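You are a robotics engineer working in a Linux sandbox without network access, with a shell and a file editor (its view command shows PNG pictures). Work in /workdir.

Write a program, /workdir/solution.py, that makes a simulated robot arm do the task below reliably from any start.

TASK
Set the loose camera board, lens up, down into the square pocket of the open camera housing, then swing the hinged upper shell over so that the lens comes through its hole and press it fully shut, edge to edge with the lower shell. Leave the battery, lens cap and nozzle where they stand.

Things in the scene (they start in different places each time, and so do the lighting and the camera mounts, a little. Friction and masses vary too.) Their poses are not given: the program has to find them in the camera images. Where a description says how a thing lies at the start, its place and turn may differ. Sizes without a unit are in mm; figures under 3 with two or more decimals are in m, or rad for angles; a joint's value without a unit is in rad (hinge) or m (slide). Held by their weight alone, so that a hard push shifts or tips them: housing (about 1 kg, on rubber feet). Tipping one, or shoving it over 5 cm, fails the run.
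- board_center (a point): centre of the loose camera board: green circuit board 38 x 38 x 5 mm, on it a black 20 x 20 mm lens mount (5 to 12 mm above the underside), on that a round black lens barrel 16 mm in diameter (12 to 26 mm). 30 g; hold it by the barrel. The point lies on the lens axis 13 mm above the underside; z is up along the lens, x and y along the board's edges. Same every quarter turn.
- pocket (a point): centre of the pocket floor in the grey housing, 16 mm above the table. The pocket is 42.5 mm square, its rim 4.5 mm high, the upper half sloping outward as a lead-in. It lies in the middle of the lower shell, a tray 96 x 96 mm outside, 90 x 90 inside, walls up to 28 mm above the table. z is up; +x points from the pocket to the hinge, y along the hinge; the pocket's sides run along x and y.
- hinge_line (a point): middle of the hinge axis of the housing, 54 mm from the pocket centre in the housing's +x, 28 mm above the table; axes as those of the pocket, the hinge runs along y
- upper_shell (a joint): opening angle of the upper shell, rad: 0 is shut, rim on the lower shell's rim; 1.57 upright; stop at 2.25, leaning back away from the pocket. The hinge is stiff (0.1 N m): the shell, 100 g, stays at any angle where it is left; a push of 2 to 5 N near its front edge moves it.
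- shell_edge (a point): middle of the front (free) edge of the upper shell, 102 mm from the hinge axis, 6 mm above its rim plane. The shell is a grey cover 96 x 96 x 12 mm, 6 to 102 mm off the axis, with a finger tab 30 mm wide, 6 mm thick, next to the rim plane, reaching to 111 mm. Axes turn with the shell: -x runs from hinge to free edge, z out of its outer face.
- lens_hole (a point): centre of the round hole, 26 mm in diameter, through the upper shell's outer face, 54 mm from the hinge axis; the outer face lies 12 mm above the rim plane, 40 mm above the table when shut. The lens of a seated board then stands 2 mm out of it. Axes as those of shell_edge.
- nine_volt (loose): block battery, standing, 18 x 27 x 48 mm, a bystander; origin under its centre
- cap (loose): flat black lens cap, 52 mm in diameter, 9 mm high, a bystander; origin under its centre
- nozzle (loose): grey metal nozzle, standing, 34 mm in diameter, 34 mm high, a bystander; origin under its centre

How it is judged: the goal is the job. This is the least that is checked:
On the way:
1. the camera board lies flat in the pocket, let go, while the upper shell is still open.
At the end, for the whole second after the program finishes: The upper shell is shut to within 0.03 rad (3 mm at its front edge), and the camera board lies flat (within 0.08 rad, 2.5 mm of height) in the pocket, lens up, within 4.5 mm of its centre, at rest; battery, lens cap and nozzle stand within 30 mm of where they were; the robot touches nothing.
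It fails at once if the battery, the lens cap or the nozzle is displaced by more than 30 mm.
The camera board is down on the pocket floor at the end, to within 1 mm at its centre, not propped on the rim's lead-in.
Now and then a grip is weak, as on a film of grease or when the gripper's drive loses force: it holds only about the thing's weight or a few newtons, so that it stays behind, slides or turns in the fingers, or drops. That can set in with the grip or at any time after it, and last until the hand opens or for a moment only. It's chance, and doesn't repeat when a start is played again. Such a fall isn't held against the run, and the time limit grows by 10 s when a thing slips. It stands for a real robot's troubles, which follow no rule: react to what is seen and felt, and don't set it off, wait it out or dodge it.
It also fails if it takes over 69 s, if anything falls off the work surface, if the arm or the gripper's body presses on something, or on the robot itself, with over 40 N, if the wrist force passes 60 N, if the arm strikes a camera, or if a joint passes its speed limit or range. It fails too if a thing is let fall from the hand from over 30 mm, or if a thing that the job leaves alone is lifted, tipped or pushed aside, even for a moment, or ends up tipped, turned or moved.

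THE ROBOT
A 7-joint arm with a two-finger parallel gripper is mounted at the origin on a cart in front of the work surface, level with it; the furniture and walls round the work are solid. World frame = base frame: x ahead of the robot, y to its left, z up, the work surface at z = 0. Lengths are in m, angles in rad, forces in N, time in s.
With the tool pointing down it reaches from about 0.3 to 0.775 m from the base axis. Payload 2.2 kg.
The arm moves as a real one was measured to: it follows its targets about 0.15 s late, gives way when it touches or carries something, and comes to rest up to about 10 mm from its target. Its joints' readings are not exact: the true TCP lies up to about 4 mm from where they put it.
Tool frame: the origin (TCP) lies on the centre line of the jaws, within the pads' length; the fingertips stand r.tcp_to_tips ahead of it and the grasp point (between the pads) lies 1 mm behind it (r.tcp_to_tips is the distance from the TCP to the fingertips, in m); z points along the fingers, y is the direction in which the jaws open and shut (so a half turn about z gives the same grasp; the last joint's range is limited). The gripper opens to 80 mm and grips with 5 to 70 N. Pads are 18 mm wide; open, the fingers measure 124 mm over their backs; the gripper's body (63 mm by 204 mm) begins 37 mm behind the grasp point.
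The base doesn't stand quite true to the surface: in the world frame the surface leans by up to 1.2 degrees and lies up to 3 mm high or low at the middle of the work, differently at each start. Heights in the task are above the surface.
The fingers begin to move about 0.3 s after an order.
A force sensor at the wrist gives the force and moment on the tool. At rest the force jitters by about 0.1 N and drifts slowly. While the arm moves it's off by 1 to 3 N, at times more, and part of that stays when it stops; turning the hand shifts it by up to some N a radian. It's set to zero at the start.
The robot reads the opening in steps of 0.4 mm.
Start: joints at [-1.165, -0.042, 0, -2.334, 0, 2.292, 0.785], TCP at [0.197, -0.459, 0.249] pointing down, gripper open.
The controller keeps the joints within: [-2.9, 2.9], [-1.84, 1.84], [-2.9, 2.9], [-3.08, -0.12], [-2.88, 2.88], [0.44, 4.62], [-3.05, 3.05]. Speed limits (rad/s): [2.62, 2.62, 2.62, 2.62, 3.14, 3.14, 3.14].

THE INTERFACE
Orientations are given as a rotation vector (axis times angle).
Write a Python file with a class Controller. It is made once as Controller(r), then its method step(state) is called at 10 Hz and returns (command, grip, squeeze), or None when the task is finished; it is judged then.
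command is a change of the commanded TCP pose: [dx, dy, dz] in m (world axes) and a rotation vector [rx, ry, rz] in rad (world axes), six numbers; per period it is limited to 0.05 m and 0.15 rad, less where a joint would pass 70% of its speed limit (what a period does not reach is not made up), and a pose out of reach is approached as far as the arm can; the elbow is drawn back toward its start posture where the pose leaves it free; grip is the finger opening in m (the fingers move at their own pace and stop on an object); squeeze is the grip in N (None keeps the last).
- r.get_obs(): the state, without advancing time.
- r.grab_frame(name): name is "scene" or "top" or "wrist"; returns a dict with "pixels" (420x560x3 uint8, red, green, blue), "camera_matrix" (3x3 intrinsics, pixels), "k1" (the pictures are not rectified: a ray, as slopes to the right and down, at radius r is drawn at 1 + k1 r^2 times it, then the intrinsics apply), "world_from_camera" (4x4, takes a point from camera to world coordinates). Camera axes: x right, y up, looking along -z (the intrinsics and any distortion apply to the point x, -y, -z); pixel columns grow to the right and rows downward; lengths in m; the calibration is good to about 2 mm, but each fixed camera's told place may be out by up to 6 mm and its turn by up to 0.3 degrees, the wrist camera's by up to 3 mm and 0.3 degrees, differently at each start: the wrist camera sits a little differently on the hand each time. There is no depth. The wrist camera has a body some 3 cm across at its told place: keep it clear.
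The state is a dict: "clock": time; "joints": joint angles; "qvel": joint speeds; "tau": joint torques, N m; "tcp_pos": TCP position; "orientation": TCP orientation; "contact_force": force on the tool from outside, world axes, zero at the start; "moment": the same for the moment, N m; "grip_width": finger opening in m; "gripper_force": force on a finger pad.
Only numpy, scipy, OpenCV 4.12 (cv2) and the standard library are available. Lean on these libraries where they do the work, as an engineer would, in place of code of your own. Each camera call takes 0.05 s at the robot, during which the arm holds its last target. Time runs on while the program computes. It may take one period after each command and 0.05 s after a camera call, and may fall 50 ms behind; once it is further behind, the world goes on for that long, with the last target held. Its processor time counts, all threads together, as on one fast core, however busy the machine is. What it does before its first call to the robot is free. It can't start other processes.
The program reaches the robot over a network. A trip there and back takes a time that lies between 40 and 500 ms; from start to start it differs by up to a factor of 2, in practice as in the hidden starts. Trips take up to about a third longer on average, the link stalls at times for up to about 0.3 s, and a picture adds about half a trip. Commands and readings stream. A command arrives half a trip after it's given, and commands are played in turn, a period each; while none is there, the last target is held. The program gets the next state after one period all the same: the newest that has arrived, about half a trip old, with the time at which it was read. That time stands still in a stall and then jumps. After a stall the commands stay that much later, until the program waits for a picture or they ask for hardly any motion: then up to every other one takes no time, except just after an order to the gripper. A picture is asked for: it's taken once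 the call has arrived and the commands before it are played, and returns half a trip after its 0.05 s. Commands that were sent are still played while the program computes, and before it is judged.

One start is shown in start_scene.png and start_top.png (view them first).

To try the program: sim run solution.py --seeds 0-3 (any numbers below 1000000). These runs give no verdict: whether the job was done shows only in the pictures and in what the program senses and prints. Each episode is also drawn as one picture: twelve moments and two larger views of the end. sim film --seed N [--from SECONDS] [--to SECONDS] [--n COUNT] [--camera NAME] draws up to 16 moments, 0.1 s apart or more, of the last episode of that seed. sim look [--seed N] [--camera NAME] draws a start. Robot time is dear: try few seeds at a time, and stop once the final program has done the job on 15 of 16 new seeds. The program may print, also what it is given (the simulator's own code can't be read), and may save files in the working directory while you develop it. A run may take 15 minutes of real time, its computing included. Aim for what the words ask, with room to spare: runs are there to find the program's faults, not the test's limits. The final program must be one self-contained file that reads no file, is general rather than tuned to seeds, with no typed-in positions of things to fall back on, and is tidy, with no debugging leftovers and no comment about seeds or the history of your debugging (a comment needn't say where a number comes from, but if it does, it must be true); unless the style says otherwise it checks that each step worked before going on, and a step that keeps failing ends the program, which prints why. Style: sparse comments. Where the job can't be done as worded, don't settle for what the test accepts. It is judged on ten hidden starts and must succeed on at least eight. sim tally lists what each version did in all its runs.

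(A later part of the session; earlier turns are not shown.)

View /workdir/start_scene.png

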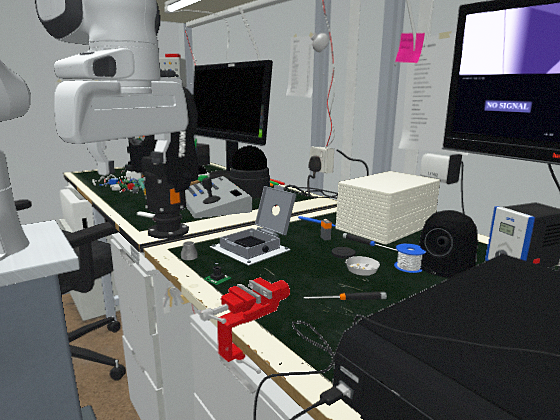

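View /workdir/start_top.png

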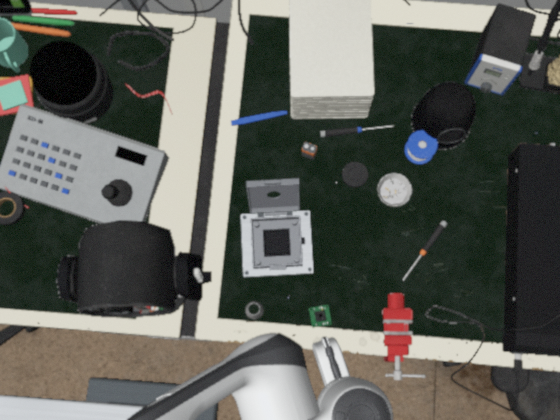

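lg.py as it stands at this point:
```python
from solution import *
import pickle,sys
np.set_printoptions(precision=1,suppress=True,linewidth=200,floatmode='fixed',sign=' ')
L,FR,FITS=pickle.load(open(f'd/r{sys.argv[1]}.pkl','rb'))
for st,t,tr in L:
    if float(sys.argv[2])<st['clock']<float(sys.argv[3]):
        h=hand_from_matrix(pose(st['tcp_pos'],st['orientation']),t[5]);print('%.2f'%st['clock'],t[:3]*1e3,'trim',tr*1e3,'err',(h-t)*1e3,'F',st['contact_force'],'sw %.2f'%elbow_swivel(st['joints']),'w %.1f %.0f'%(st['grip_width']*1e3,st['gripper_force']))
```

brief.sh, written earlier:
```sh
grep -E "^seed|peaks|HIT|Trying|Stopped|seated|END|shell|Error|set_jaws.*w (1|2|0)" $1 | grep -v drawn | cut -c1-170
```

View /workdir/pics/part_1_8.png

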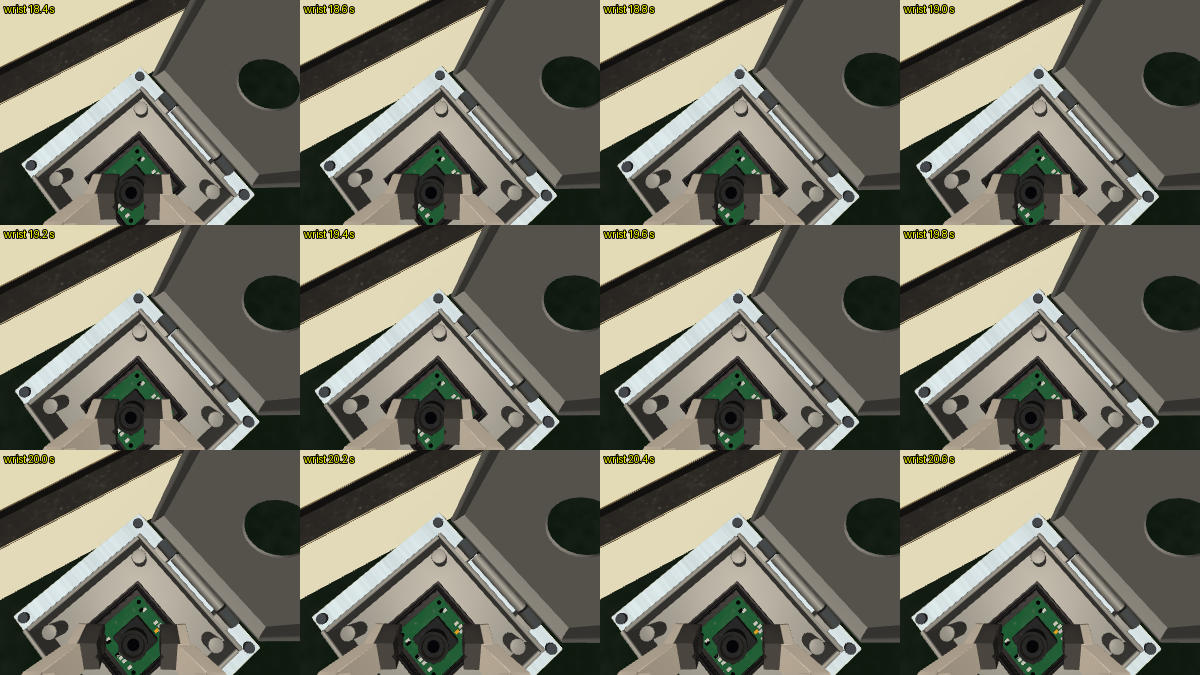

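```bash
cd /workdir; cat solution.py dbg_tail.py > dev.py; sim run dev.py --seeds 19,22,28,59 > o.txt; sh brief.sh o.txt; grep drawn o.txt
```

```text
seed 19: ran (55.6 s, 1.39 s of it while the program computed)
  peaks (forces smoothed over 0.04 s; joint_speed as a share of its limit): {'wrist_N': 12.75, 'joint_speed': 0.47}
        shell 2.054 ratio 0.79
        shell 2.054 ratio 0.66
    11.9 set_jaws 0.9s  [ 563. -309.   27.] [ 12.  22. 151.] err [-0.  -0.  -0.   4.1  3.8 -8.1] F [-0.3 -0.4  0.3] w 15.1
    20.4 follow 2.1s HIT [ 508. -564.   18.] [ 14. -21.  35.] err [ 1.  -0.8  5.7  8.9  0.2  6.8] F [-1.3  0.2  5.5] w 15.1
    30.9 set_jaws 0.9s  [ 509. -565.   24.] [ -5. -30. -10.] err [ 1.1 -0.6 -0.3  3.6  9.9  3.5] F [-0.3 -0.3  0.2] w 15.1
    40.0 follow 1.3s HIT [ 424. -339.   36.] [ 16. -25.  32.] err [ 0.6 -0.3  4.6  7.2  4.9  5.2] F [-1.3  0.5  3.9] w 15.1
    50.5 follow 1.4s HIT [ 385. -357.   41.] [ 19.  13. -18.] err [  3.4   1.2  10.5   8.7  -2.4 -20.5] F [-0.6  0.1  9.1] w 0.4
        shell 0.000 ratio 0.86
    The board is seated and the shell is shut.
    END 12 min arm gap (18, 9.7333) q7 2.33 shift [0.8 1.3 0.2]
seed 22: ran (35.28 s, 1.14 s of it while the program computed)
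  peaks (forces smoothed over 0.04 s; joint_speed as a share of its limit): {'wrist_N': 14.53, 'joint_speed': 0.42}
        shell 1.970 ratio 0.80
        shell 1.958 ratio 0.72
    12.2 set_jaws 0.9s  [ 622. -229.   22.] [20.  1. 94.] err [ 3.7  0.2  5.4 -6.7 -4.   6.7] F [ 6.3  3.8 13.3] w 14.7
    13.1 follow 0.9s HIT [ 622. -236.   53.] [20.  1. 94.] err [  3.4  -4.4 -14.9 -17.5 -17.2  -6.8] F [ 0.8  1.1 -0.8] w 14.7
    20.9 follow 1.3s HIT [ 527. -360.   42.] [ 11. -15.  36.] err [ 0.5 -0.2  3.9  5.2 -1.   0.7] F [-0.1  0.6  4.2] w 14.7
    30.6 follow 1.3s HIT [ 497. -362.   43.] [ 6. 18.  6.] err [  1.3   1.2   8.3  -2.1 -21.1 -16.4] F [-1.3  1.1  9.2] w 0.4
        shell 0.000 ratio 0.87
    The board is seated and the shell is shut.
    END 9 min arm gap (7, 10.0833) q7 1.43 shift [ 1.4 -0.7 -0.9]
seed 28: ran (37.58 s, 1.32 s of it while the program computed)
  peaks (forces smoothed over 0.04 s; joint_speed as a share of its limit): {'wrist_N': 13.74, 'joint_speed': 0.33}
        shell 2.018 ratio 0.85
        shell 2.030 ratio 0.68
    11.1 set_jaws 0.9s  [ 446. -539.   26.] [  1. -20.   2.] err [ 0.4 -0.6  0.7  7.9  8.7  8.3] F [-0.5  0.6  0.5] w 15.1
    22.8 follow 1.3s HIT [ 570. -216.   42.] [ 13.  14. 137.] err [ 0.1  0.   3.6  2.2  5.2 -5.1] F [-1.5 -0.   4.9] w 15.1
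    33.0 follow 1.4s HIT [ 533. -233.   49.] [ 27.  19. 161.] err [  0.5  -2.1   9.1 -29.4  -4.4  -6.1] F [-1.6 -0.8 10.7] w 0.4
        shell 0.000 ratio 0.70
    The board is seated and the shell is shut.
    END 10 min arm gap (4, 23.925) q7 2.59 shift [-1.2  1.1 -1.2]
seed 59: ran (54.56 s, 1.49 s of it while the program computed)
  peaks (forces smoothed over 0.04 s; joint_speed as a share of its limit): {'wrist_N': 15.53, 'joint_speed': 0.53}
        shell 2.078 ratio 0.83
        shell 2.066 ratio 0.76
    12.4 set_jaws 0.9s  [ 598. -282.   26.] [  5.  19. 167.] err [-0.6  0.3  0.2  3.2  5.5 -7.9] F [-0.3 -2.5 -0. ] w 15.1
    19.7 follow 1.7s HIT [ 508. -500.   24.] [20. -4. 80.] err [-0.5  0.9  5.3  9.8  4.   8.5] F [-2.5 -1.2  4.5] w 15.1
    29.9 set_jaws 0.9s  [ 503. -501.   29.] [  8. -24.  19.] err [ 0.4 -0.4  0.3  8.   6.5  2. ] F [-1.8 -0.4 -0.5] w 15.1
    38.8 follow 1.2s HIT [ 462. -338.   40.] [ 17. -17.  45.] err [ 0.2 -0.1  2.3  7.9  6.1 -1. ] F [-3.1 -0.5  3.6] w 15.1
    49.4 follow 1.5s HIT [ 432. -336.   42.] [ 23.   0. -27.] err [ -1.   -1.4  12.4  -2.1  14.9 -11.9] F [-3.  -0.1 10.3] w 0.4
        shell 0.000 ratio 0.82
    The board is seated and the shell is shut.
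    END 11 min arm gap (5, 12.25) q7 2.51 shift [-1.1  0.3 -0.7]
seed 19 drawn, picture: /workdir/pics/film_19_19.png
seed 22 drawn, picture: /workdir/pics/film_19_22.png
seed 28 drawn, picture: /workdir/pics/film_19_28.png
seed 59 drawn, picture: /workdir/pics/film_19_59.png
```

```bash
cd /workdir; sed -n '/^seed 22: /,/13.1 /p' o.txt | cut -c1-150; python3 lg.py 9 7.6 13 | cut -c1-54,72-; sim film --seed 22 --from 7 --to 13 --n 8 --camera wrist;  sed -n '/^seed 28: /,/22.8 /p' o.txt | grep -v fit| cut -c1-150
```

View /workdir/pics/film_19_22.png

View /workdir/pics/part_2_22.png

```text
seed 22: ran (35.28 s, 1.14 s of it while the program computed)
  peaks (forces smoothed over 0.04 s; joint_speed as a share of its limit): {'wrist_N': 14.53, 'joint_speed': 0.42}
  printed:
        fit 1 H 0.94 [ 524.2 -360.7    0. ] [ 6.3 -0.  -0. ] d [ 0.2 -0.7  0. ]
        shell 1.970 ratio 0.80
    2.5 follow 2.5s  [ 496. -369.  211.] [  9. -21.  23.] err [ -18.7    3.2    3.9   -3.6   41.5 -101.1] F [ 1.3 -0.4  1.2] w 35.9
        fit 2 H 0.67 [ 527.3 -358.8   -0.3] [ 6.5  0.2 -0.2] d [ 3.1  1.9 -0.3]
        fit 2 H 0.75 [ 527.3 -358.8   -0.2] [ 6.4  0.2 -0.2] d [0.  0.  0.1]
        shell 1.958 ratio 0.72
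    5.0 follow 2.2s  [ 624. -245.   79.] [20.  2. 95.] err [ -10.9   -2.4   12.7  -16.1  -48.8 -123.3] F [ 2.5  1.7 -1.2] w 35.9
    5.5 settle 0.5s  [ 624. -245.   79.] [20.  2. 95.] err [ -1.9   3.2   0.7   3.9 -22.9 -26.4] F [1.4 1.1 0. ] w 35.9
        fit 3 B 0.99 [ 621.8 -228.9   -2.9] [-26.2  -0.   -0. ] d [-0.2 -0.9 -2.8]
        fit 3 B 0.99 [ 621.8 -228.9   -3. ] [-26.2   0.1  -0.6] d [-0.  -0.  -0.1]
    7.0 follow 1.5s  [ 622. -229.   34.] [20.  1. 94.] err [-4.3 -0.8  6.9  6.1 22.8 -3.9] F [ 1.2  0.3 -0.1] w 35.9
    8.2 settle 1.2s  [ 622. -229.   34.] [20.  1. 94.] err [-1.9  0.4  1.6  4.8 10.1 -5.2] F [0.8 0.6 0.2] w 35.9
        fit 4 B 0.99 [ 621.8 -229.2   -2.9] [-26.1  -0.1  -0. ] d [ 0.  -0.3  0.1]
        fit 4 B 0.99 [ 621.8 -229.1   -2.8] [-26.1  -0.5   0.1] d [0.  0.  0.1]
    9.3 follow 1.1s  [ 622. -229.   22.] [20.  1. 94.] err [ 0.8  0.6  7.9 -0.6  3.9 -4. ] F [2.3 0.9 5.3] w 35.9
    11.3 settle 2.0s  [ 622. -229.   22.] [20.  1. 94.] err [ 3.4  0.3  5.6 -5.9 -2.7  5.1] F [ 6.   3.1 12. ] w 35.9
    12.2 set_jaws 0.9s  [ 622. -229.   22.] [20.  1. 94.] err [ 3.7  0.2  5.4 -6.7 -4.   6.7] F [ 6.3  3.8 13.3] w 14.7
    13.1 follow 0.9s HIT [ 622. -236.   53.] [20.  1. 94.] err [  3.4  -4.4 -14.9 -17.5 -17.2  -6.8] F [ 0.8  1.1 -0.8] w 14.7
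7.70 [ 621.8 -228.9   33.8] trim [ 3.1 -0.2 -2.0  0.0 3.1  0.2  2.1  5.8 15.8 -5.2] F [ 0.9  0.6  0.3] sw 0.17 w 35.9 0
7.80 [ 621.8 -228.9   33.8] trim [  3.5  -0.2  -2.2   err [-2.8  0.3  2.0  5.5 14.3 -5.2] F [ 0.9  1.0  0.1] sw 0.17 w 35.9 0
7.90 [ 621.8 -228.9   33.8] trim [  3.9  -0.3  -2.5   err [-2.5  0.3  1.9  5.3 13.0 -5.2] F [ 1.1  0.5  0.2] sw 0.17 w 35.9 0
8.00 [ 621.8 -228.9   33.8] trim [  4.2  -0.3  -2.8   err [-2.2  0.3  1.8  5.1 11.9 -5.2] F [ 0.3  0.8  0.2] sw 0.17 w 35.9 0
8.10 [ 621.8 -228.9   33.8] trim [  4.5  -0.4  -3.0   err [-2.0  0.4  1.7  4.9 10.9 -5.2] F [ 0.8  0.5  0.3] sw 0.17 w 35.9 0
8.20 [ 621.8 -228.9   33.6] trim [  4.7  -0.4  -3.0   err [-1.9  0.4  1.8  4.8 10.1 -5.3] F [ 0.8  0.6  0.2] sw 0.17 w 35.9 0
8.48 [ 621.8 -228.9   32.7] trim [  5.0  -0.5  -3.0   err [-1.6  0.5  2.3  4.3  8.9 -5.4] F [ 0.7  0.5 -0.0] sw 0.16 w 35.9 0
8.58 [ 621.8 -229.0   31.1] trim [  5.2  -0.6  -3.0   err [-1.6  0.5  3.9  4.1  8.7 -5.6] F [ 0.7  0.5  0.1] sw 0.16 w 35.9 0
8.68 [ 621.8 -229.0   28.8] trim [  5.4  -0.6  -3.0   err [-1.6  0.5  6.1  4.2  8.4 -6.1] F [ 0.9  1.0  0.1] sw 0.16 w 35.9 0
8.78 [ 621.8 -229.1   26.4] trim [  5.6  -0.7  -3.0   err [-1.7  0.5  8.0  4.2  8.1 -6.5] F [ 0.6  0.6  0.3] sw 0.16 w 35.9 0
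8.88 [ 621.8 -229.1   24.3] trim [  5.9  -0.7  -3.0   err [-1.8  0.6  9.0  4.1  8.0 -6.7] F [ 0.9 -0.0  0.8] sw 0.16 w 35.9 0
8.98 [ 621.8 -229.1   22.8] trim [  6.2  -0.8  -3.0   err [-1.9  0.7  8.7  3.5  7.5 -6.6] F [ 2.3  0.5  3.1] sw 0.16 w 35.9 0
9.08 [ 621.8 -229.2   22.1] trim [  6.3  -0.9  -3.0   err [-1.0  0.7  8.9  1.9  5.9 -6.0] F [ 1.3  0.7  3.3] sw 0.16 w 35.9 0
9.18 [ 621.8 -229.2   21.9] trim [  6.3  -0.9  -3.0   err [-0.1  0.6  8.5  0.6  4.9 -5.1] F [ 2.0  1.6  4.4] sw 0.16 w 35.9 0
9.28 [ 621.8 -229.2   21.9] trim [  6.3  -0.9  -3.0   err [ 0.8  0.6  7.9 -0.6  3.9 -4.0] F [ 2.3  0.9  5.3] sw 0.16 w 35.9 0
9.38 [ 621.8 -229.2   21.9] trim [  6.3  -0.9  -3.0   err [ 1.6  0.6  7.5 -1.3  3.3 -3.1] F [ 2.6  1.3  5.4] sw 0.16 w 35.9 0
9.48 [ 621.8 -229.2   21.9] trim [  6.0  -1.0  -3.6   err [ 2.1  0.6  7.2 -1.7  3.0 -2.5] F [ 2.8  1.5  5.5] sw 0.16 w 35.9 0
9.58 [ 621.8 -229.2   21.9] trim [  5.7  -1.1  -4.1   err [ 2.3  0.6  7.1 -1.8  2.7 -2.3] F [ 2.5  1.4  5.6] sw 0.16 w 35.9 0
9.68 [ 621.8 -229.2   21.9] trim [  5.4  -1.2  -4.7   err [ 2.3  0.6  7.1 -1.8  2.6 -2.2] F [ 2.7  1.7  5.4] sw 0.16 w 35.9 0
9.78 [ 621.8 -229.2   21.9] trim [  5.0  -1.3  -5.2   err [ 2.3  0.6  7.0 -1.8  2.6 -2.0] F [ 2.8  1.6  6.0] sw 0.16 w 35.9 0
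9.88 [ 621.8 -229.2   21.9] trim [  4.7  -1.4  -5.8   err [ 2.3  0.6  7.0 -1.8  2.6 -1.5] F [ 3.1  1.9  6.4] sw 0.16 w 35.9 0
9.98 [ 621.8 -229.2   21.9] trim [  4.4  -1.4  -6.4   err [ 2.3  0.6  6.9 -2.0  2.4 -1.1] F [ 3.1  2.0  6.7] sw 0.16 w 35.9 0
10.08 [ 621.8 -229.2   21.9] trim [  4.1  -1.5  -6.9   err [ 2.4  0.6  6.8 -2.2  2.1 -0.7] F [ 3.6  2.2  6.8] sw 0.16 w 35.9 0
10.18 [ 621.8 -229.2   21.9] trim [  3.7  -1.6  -7.5   err [ 2.5  0.5  6.7 -2.6  1.7 -0.3] F [ 3.6  2.4  7.7] sw 0.15 w 35.9 0
10.28 [ 621.8 -229.2   21.9] trim [  3.4  -1.7  -8.0   err [ 2.6  0.5  6.6 -2.9  1.3  0.2] F [ 3.8  2.2  7.7] sw 0.15 w 35.9 0
10.38 [ 621.8 -229.2   21.9] trim [  3.0  -1.7  -8.6   err [ 2.7  0.5  6.5 -3.3  1.0  0.7] F [ 4.2  2.1  7.9] sw 0.15 w 35.9 0
10.48 [ 621.8 -229.2   21.9] trim [  2.6  -1.8  -9.2   err [ 2.7  0.5  6.4 -3.6  0.6  1.1] F [ 4.2  2.4  8.5] sw 0.15 w 35.9 0
10.58 [ 621.8 -229.2   21.9] trim [  2.2  -1.8  -9.7   err [ 2.8  0.4  6.3 -3.9  0.2  1.6] F [ 4.5  2.5  9.1] sw 0.15 w 35.9 0
10.68 [ 621.8 -229.2   21.9] trim [  1.8  -1.9 -10.3   err [ 2.9  0.4  6.2 -4.2 -0.2  2.1] F [ 4.6  2.9  9.3] sw 0.15 w 35.9 0
10.78 [ 621.8 -229.2   21.9] trim [  1.4  -2.0 -10.8   err [ 3.0  0.3  6.1 -4.5 -0.7  2.5] F [ 4.6  2.7  9.9] sw 0.15 w 35.9 0
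10.88 [ 621.8 -229.2   21.9] trim [  0.9  -2.0 -11.4   err [ 3.1  0.4  6.0 -4.8 -1.0  3.0] F [  4.7   3.0  10.5] sw 0.15 w 35.9 0
10.98 [ 621.8 -229.2   21.9] trim [  0.5  -2.0 -12.0   err [ 3.2  0.3  5.9 -5.1 -1.4  3.5] F [  5.1   2.9  10.9] sw 0.15 w 35.9 0
11.08 [ 621.8 -229.2   21.9] trim [  0.0  -2.1 -12.5   err [ 3.3  0.3  5.8 -5.4 -1.8  4.1] F [  5.4   3.3  11.3] sw 0.15 w 35.9 0
11.18 [ 621.8 -229.2   21.9] trim [ -0.4  -2.1 -13.1   err [ 3.4  0.3  5.7 -5.7 -2.3  4.6] F [  5.4   3.3  11.4] sw 0.15 w 35.9 0
11.28 [ 621.8 -229.2   21.9] trim [ -0.4  -2.1 -13.1   err [ 3.4  0.3  5.6 -5.9 -2.7  5.1] F [  6.0   3.1  12.0] sw 0.15 w 35.9 0
11.38 [ 621.8 -229.2   21.9] trim [ -0.4  -2.1 -13.1   err [ 3.5  0.3  5.5 -6.2 -3.0  5.7] F [  6.1   3.7  12.4] sw 0.15 w 35.9 0
11.48 [ 621.8 -229.2   21.9] trim [ -0.4  -2.1 -13.1   err [ 3.6  0.2  5.5 -6.5 -3.5  6.2] F [  6.4   3.7  12.6] sw 0.15 w 35.9 0
11.58 [ 621.8 -229.2   21.9] trim [ -0.4  -2.1 -13.1   err [ 3.7  0.2  5.4 -6.7 -3.7  6.5] F [  6.0   3.4  12.6] sw 0.15 w 35.9 0
11.68 [ 621.8 -229.2   21.9] trim [ -0.4  -2.1 -13.1   err [ 3.7  0.2  5.4 -6.7 -3.8  6.6] F [  6.1   3.4  12.9] sw 0.15 w 35.9 0
11.78 [ 621.8 -229.2   21.9] trim [ -0.4  -2.1 -13.1   err [ 3.7  0.2  5.4 -6.7 -3.9  6.7] F [  6.3   3.5  12.6] sw 0.15 w 29.1 0
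11.88 [ 621.8 -229.2   21.9] trim [ -0.4  -2.1 -13.1   err [ 3.7  0.2  5.4 -6.7 -3.9  6.8] F [  6.4   3.4  12.8] sw 0.15 w 19.3 0
11.98 [ 621.8 -229.2   21.9] trim [ -0.4  -2.1 -13.1   err [ 3.7  0.2  5.4 -6.8 -4.0  6.8] F [  6.1   3.4  13.2] sw 0.15 w 14.7 30
12.08 [ 621.8 -229.2   21.9] trim [ -0.4  -2.1 -13.1   err [ 3.7  0.2  5.4 -6.7 -4.0  6.7] F [  6.2   3.6  13.1] sw 0.15 w 14.7 30
12.18 [ 621.8 -229.2   22.8] trim [ -0.4  -2.1 -13.1   err [ 3.7  0.2  4.5 -6.7 -4.0  6.7] F [  6.3   3.8  13.3] sw 0.15 w 14.7 30
12.28 [ 621.8 -229.3   25.4] trim [ -0.4  -2.1 -13.1   err [ 3.7  0.4  1.8 -6.7 -4.1  6.7] F [  6.1   3.4  13.2] sw 0.15 w 14.7 30
12.38 [ 621.8 -229.9   30.6] trim [ -0.4  -2.1 -13.1   err [ 3.7  1.0 -3.4 -6.6 -4.2  6.7] F [  6.3   3.7  13.1] sw 0.15 w 14.7 30
12.48 [ 621.9 -231.3   37.5] trim [ -0.4  -2.1 -13.1   err [  3.6   2.3 -10.2  -6.6  -4.4   6.6] F [  5.8   3.6  13.4] sw 0.15 w 14.7 30
12.58 [ 622.1 -233.4   45.1] trim [ -0.4  -2.1 -13.1   err [  3.6   4.4 -17.8  -6.5  -4.8   6.3] F [  5.9   4.0  12.1] sw 0.15 w 14.7 30
12.68 [ 622.3 -236.0   52.7] trim [ -0.4  -2.1 -13.1   err [  3.7   6.9 -25.1  -6.2  -5.7   5.7] F [ 4.4  4.3  9.4] sw 0.15 w 14.7 30
12.78 [ 622.4 -238.7   60.2] trim [ -0.4  -2.1 -13.1   err [  3.7   9.3 -32.1  -5.9  -7.1   4.0] F [ 2.4  4.5  4.7] sw 0.15 w 14.7 30
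12.88 [ 622.6 -241.2   67.0] trim [ -0.4  -2.1 -13.1   err [  3.1   8.7 -37.6  -9.1  -9.3  -0.1] F [ 1.0  2.0  0.6] sw 0.15 w 14.7 30
12.98 [ 622.7 -243.1   72.2] trim [ -0.4  -2.1 -13.1   err [  2.3   5.4 -40.1 -14.8 -13.4  -5.2] F [ 1.0  2.5 -0.4] sw 0.14 w 14.7 30
picture: /workdir/pics/part_2_22.png
seed 28: ran (37.58 s, 1.32 s of it while the program computed)
  peaks (forces smoothed over 0.04 s; joint_speed as a share of its limit): {'wrist_N': 13.74, 'joint_speed': 0.33}
  printed:
        shell 2.018 ratio 0.85
    3.3 follow 3.3s  [ 528. -287.  190.] [ 34. -22.  57.] err [ -20.    -3.9    3.2  -53.6   36.4 -134. ] F [ 0.6  0.4 -0.1] w 35.9
        shell 2.030 ratio 0.68
    6.0 follow 2.4s  [ 434. -539.   83.] [  0. -20.   0.] err [-3.5 15.8  7.2 48.8 -9.7 64.8] F [-1.4 -1.5 -0.1] w 35.9
    7.1 settle 1.1s  [ 434. -539.   83.] [  0. -20.   0.] err [-1.7  3.6  1.1  9.8  6.   9. ] F [-0.4  0.1  0. ] w 35.9
    8.4 follow 1.3s  [ 446. -539.   39.] [  1. -20.   2.] err [-4.1  3.7  5.9  9.  11.7  6.2] F [ 0.   0.2 -0.3] w 35.9
    8.7 settle 0.3s  [ 446. -539.   39.] [  1. -20.   2.] err [-1.   1.8 -0.4  7.3 10.6  8.3] F [-0.5  0.   0.2] w 35.9
    10.0 follow 1.2s  [ 446. -539.   26.] [  1. -20.   2.] err [-0.5  0.5  1.3  8.2 10.2  8.2] F [-0.5  0.7  0.2] w 35.9
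    10.2 settle 0.2s  [ 446. -539.   26.] [  1. -20.   2.] err [ 0.1 -0.2  0.4  7.6  8.9  8.2] F [-0.   0.7  0.1] w 35.9
    11.1 set_jaws 0.9s  [ 446. -539.   26.] [  1. -20.   2.] err [ 0.4 -0.6  0.7  7.9  8.7  8.3] F [-0.5  0.6  0.5] w 15.1
    12.3 follow 1.2s  [ 430. -539.   81.] [  1. -20.   2.] err [ 10.1 -13.1  -9.5 -28.1 -14.3  -0.4] F [-1.2  0.6 -0.1] w 15.1
    15.0 follow 2.7s  [ 581. -226.   99.] [ 14.  14. 136.] err [ -13.   -14.5    2.7  -47.8  -31.3 -155.1] F [-0.4 -0.6 -0. ] w 15.1
    16.7 settle 1.7s  [ 581. -226.   99.] [ 14.  14. 136.] err [ 2.8 -1.8 -3.6 -6.9 -7.7 -8.9] F [-0.1 -0.1  0.2] w 15.1
    18.0 follow 1.3s  [ 570. -216.   58.] [ 13.  14. 137.] err [-3.  -0.1 11.4  3.4 27.5 -4.3] F [-0.7 -0.8  0.4] w 15.1
    19.3 settle 1.3s  [ 570. -216.   58.] [ 13.  14. 137.] err [-1.2  0.3  2.9  2.   9.1 -4.8] F [-0.6  0.2 -0.1] w 15.1
    20.2 follow 0.9s  [ 570. -216.   53.] [ 13.  14. 137.] err [-1.3  0.5  2.9  2.3  6.9 -6.1] F [-0.4 -0.1 -0.1] w 15.1
    21.5 settle 1.3s  [ 570. -216.   53.] [ 13.  14. 137.] err [-0.7  0.3  0.5  1.1  5.2 -5.3] F [-0.6 -0.3 -0. ] w 15.1
    22.8 follow 1.3s HIT [ 570. -216.   42.] [ 13.  14. 137.] err [ 0.1  0.   3.6  2.2  5.2 -5.1] F [-1.5 -0.   4.9] w 15.1
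```

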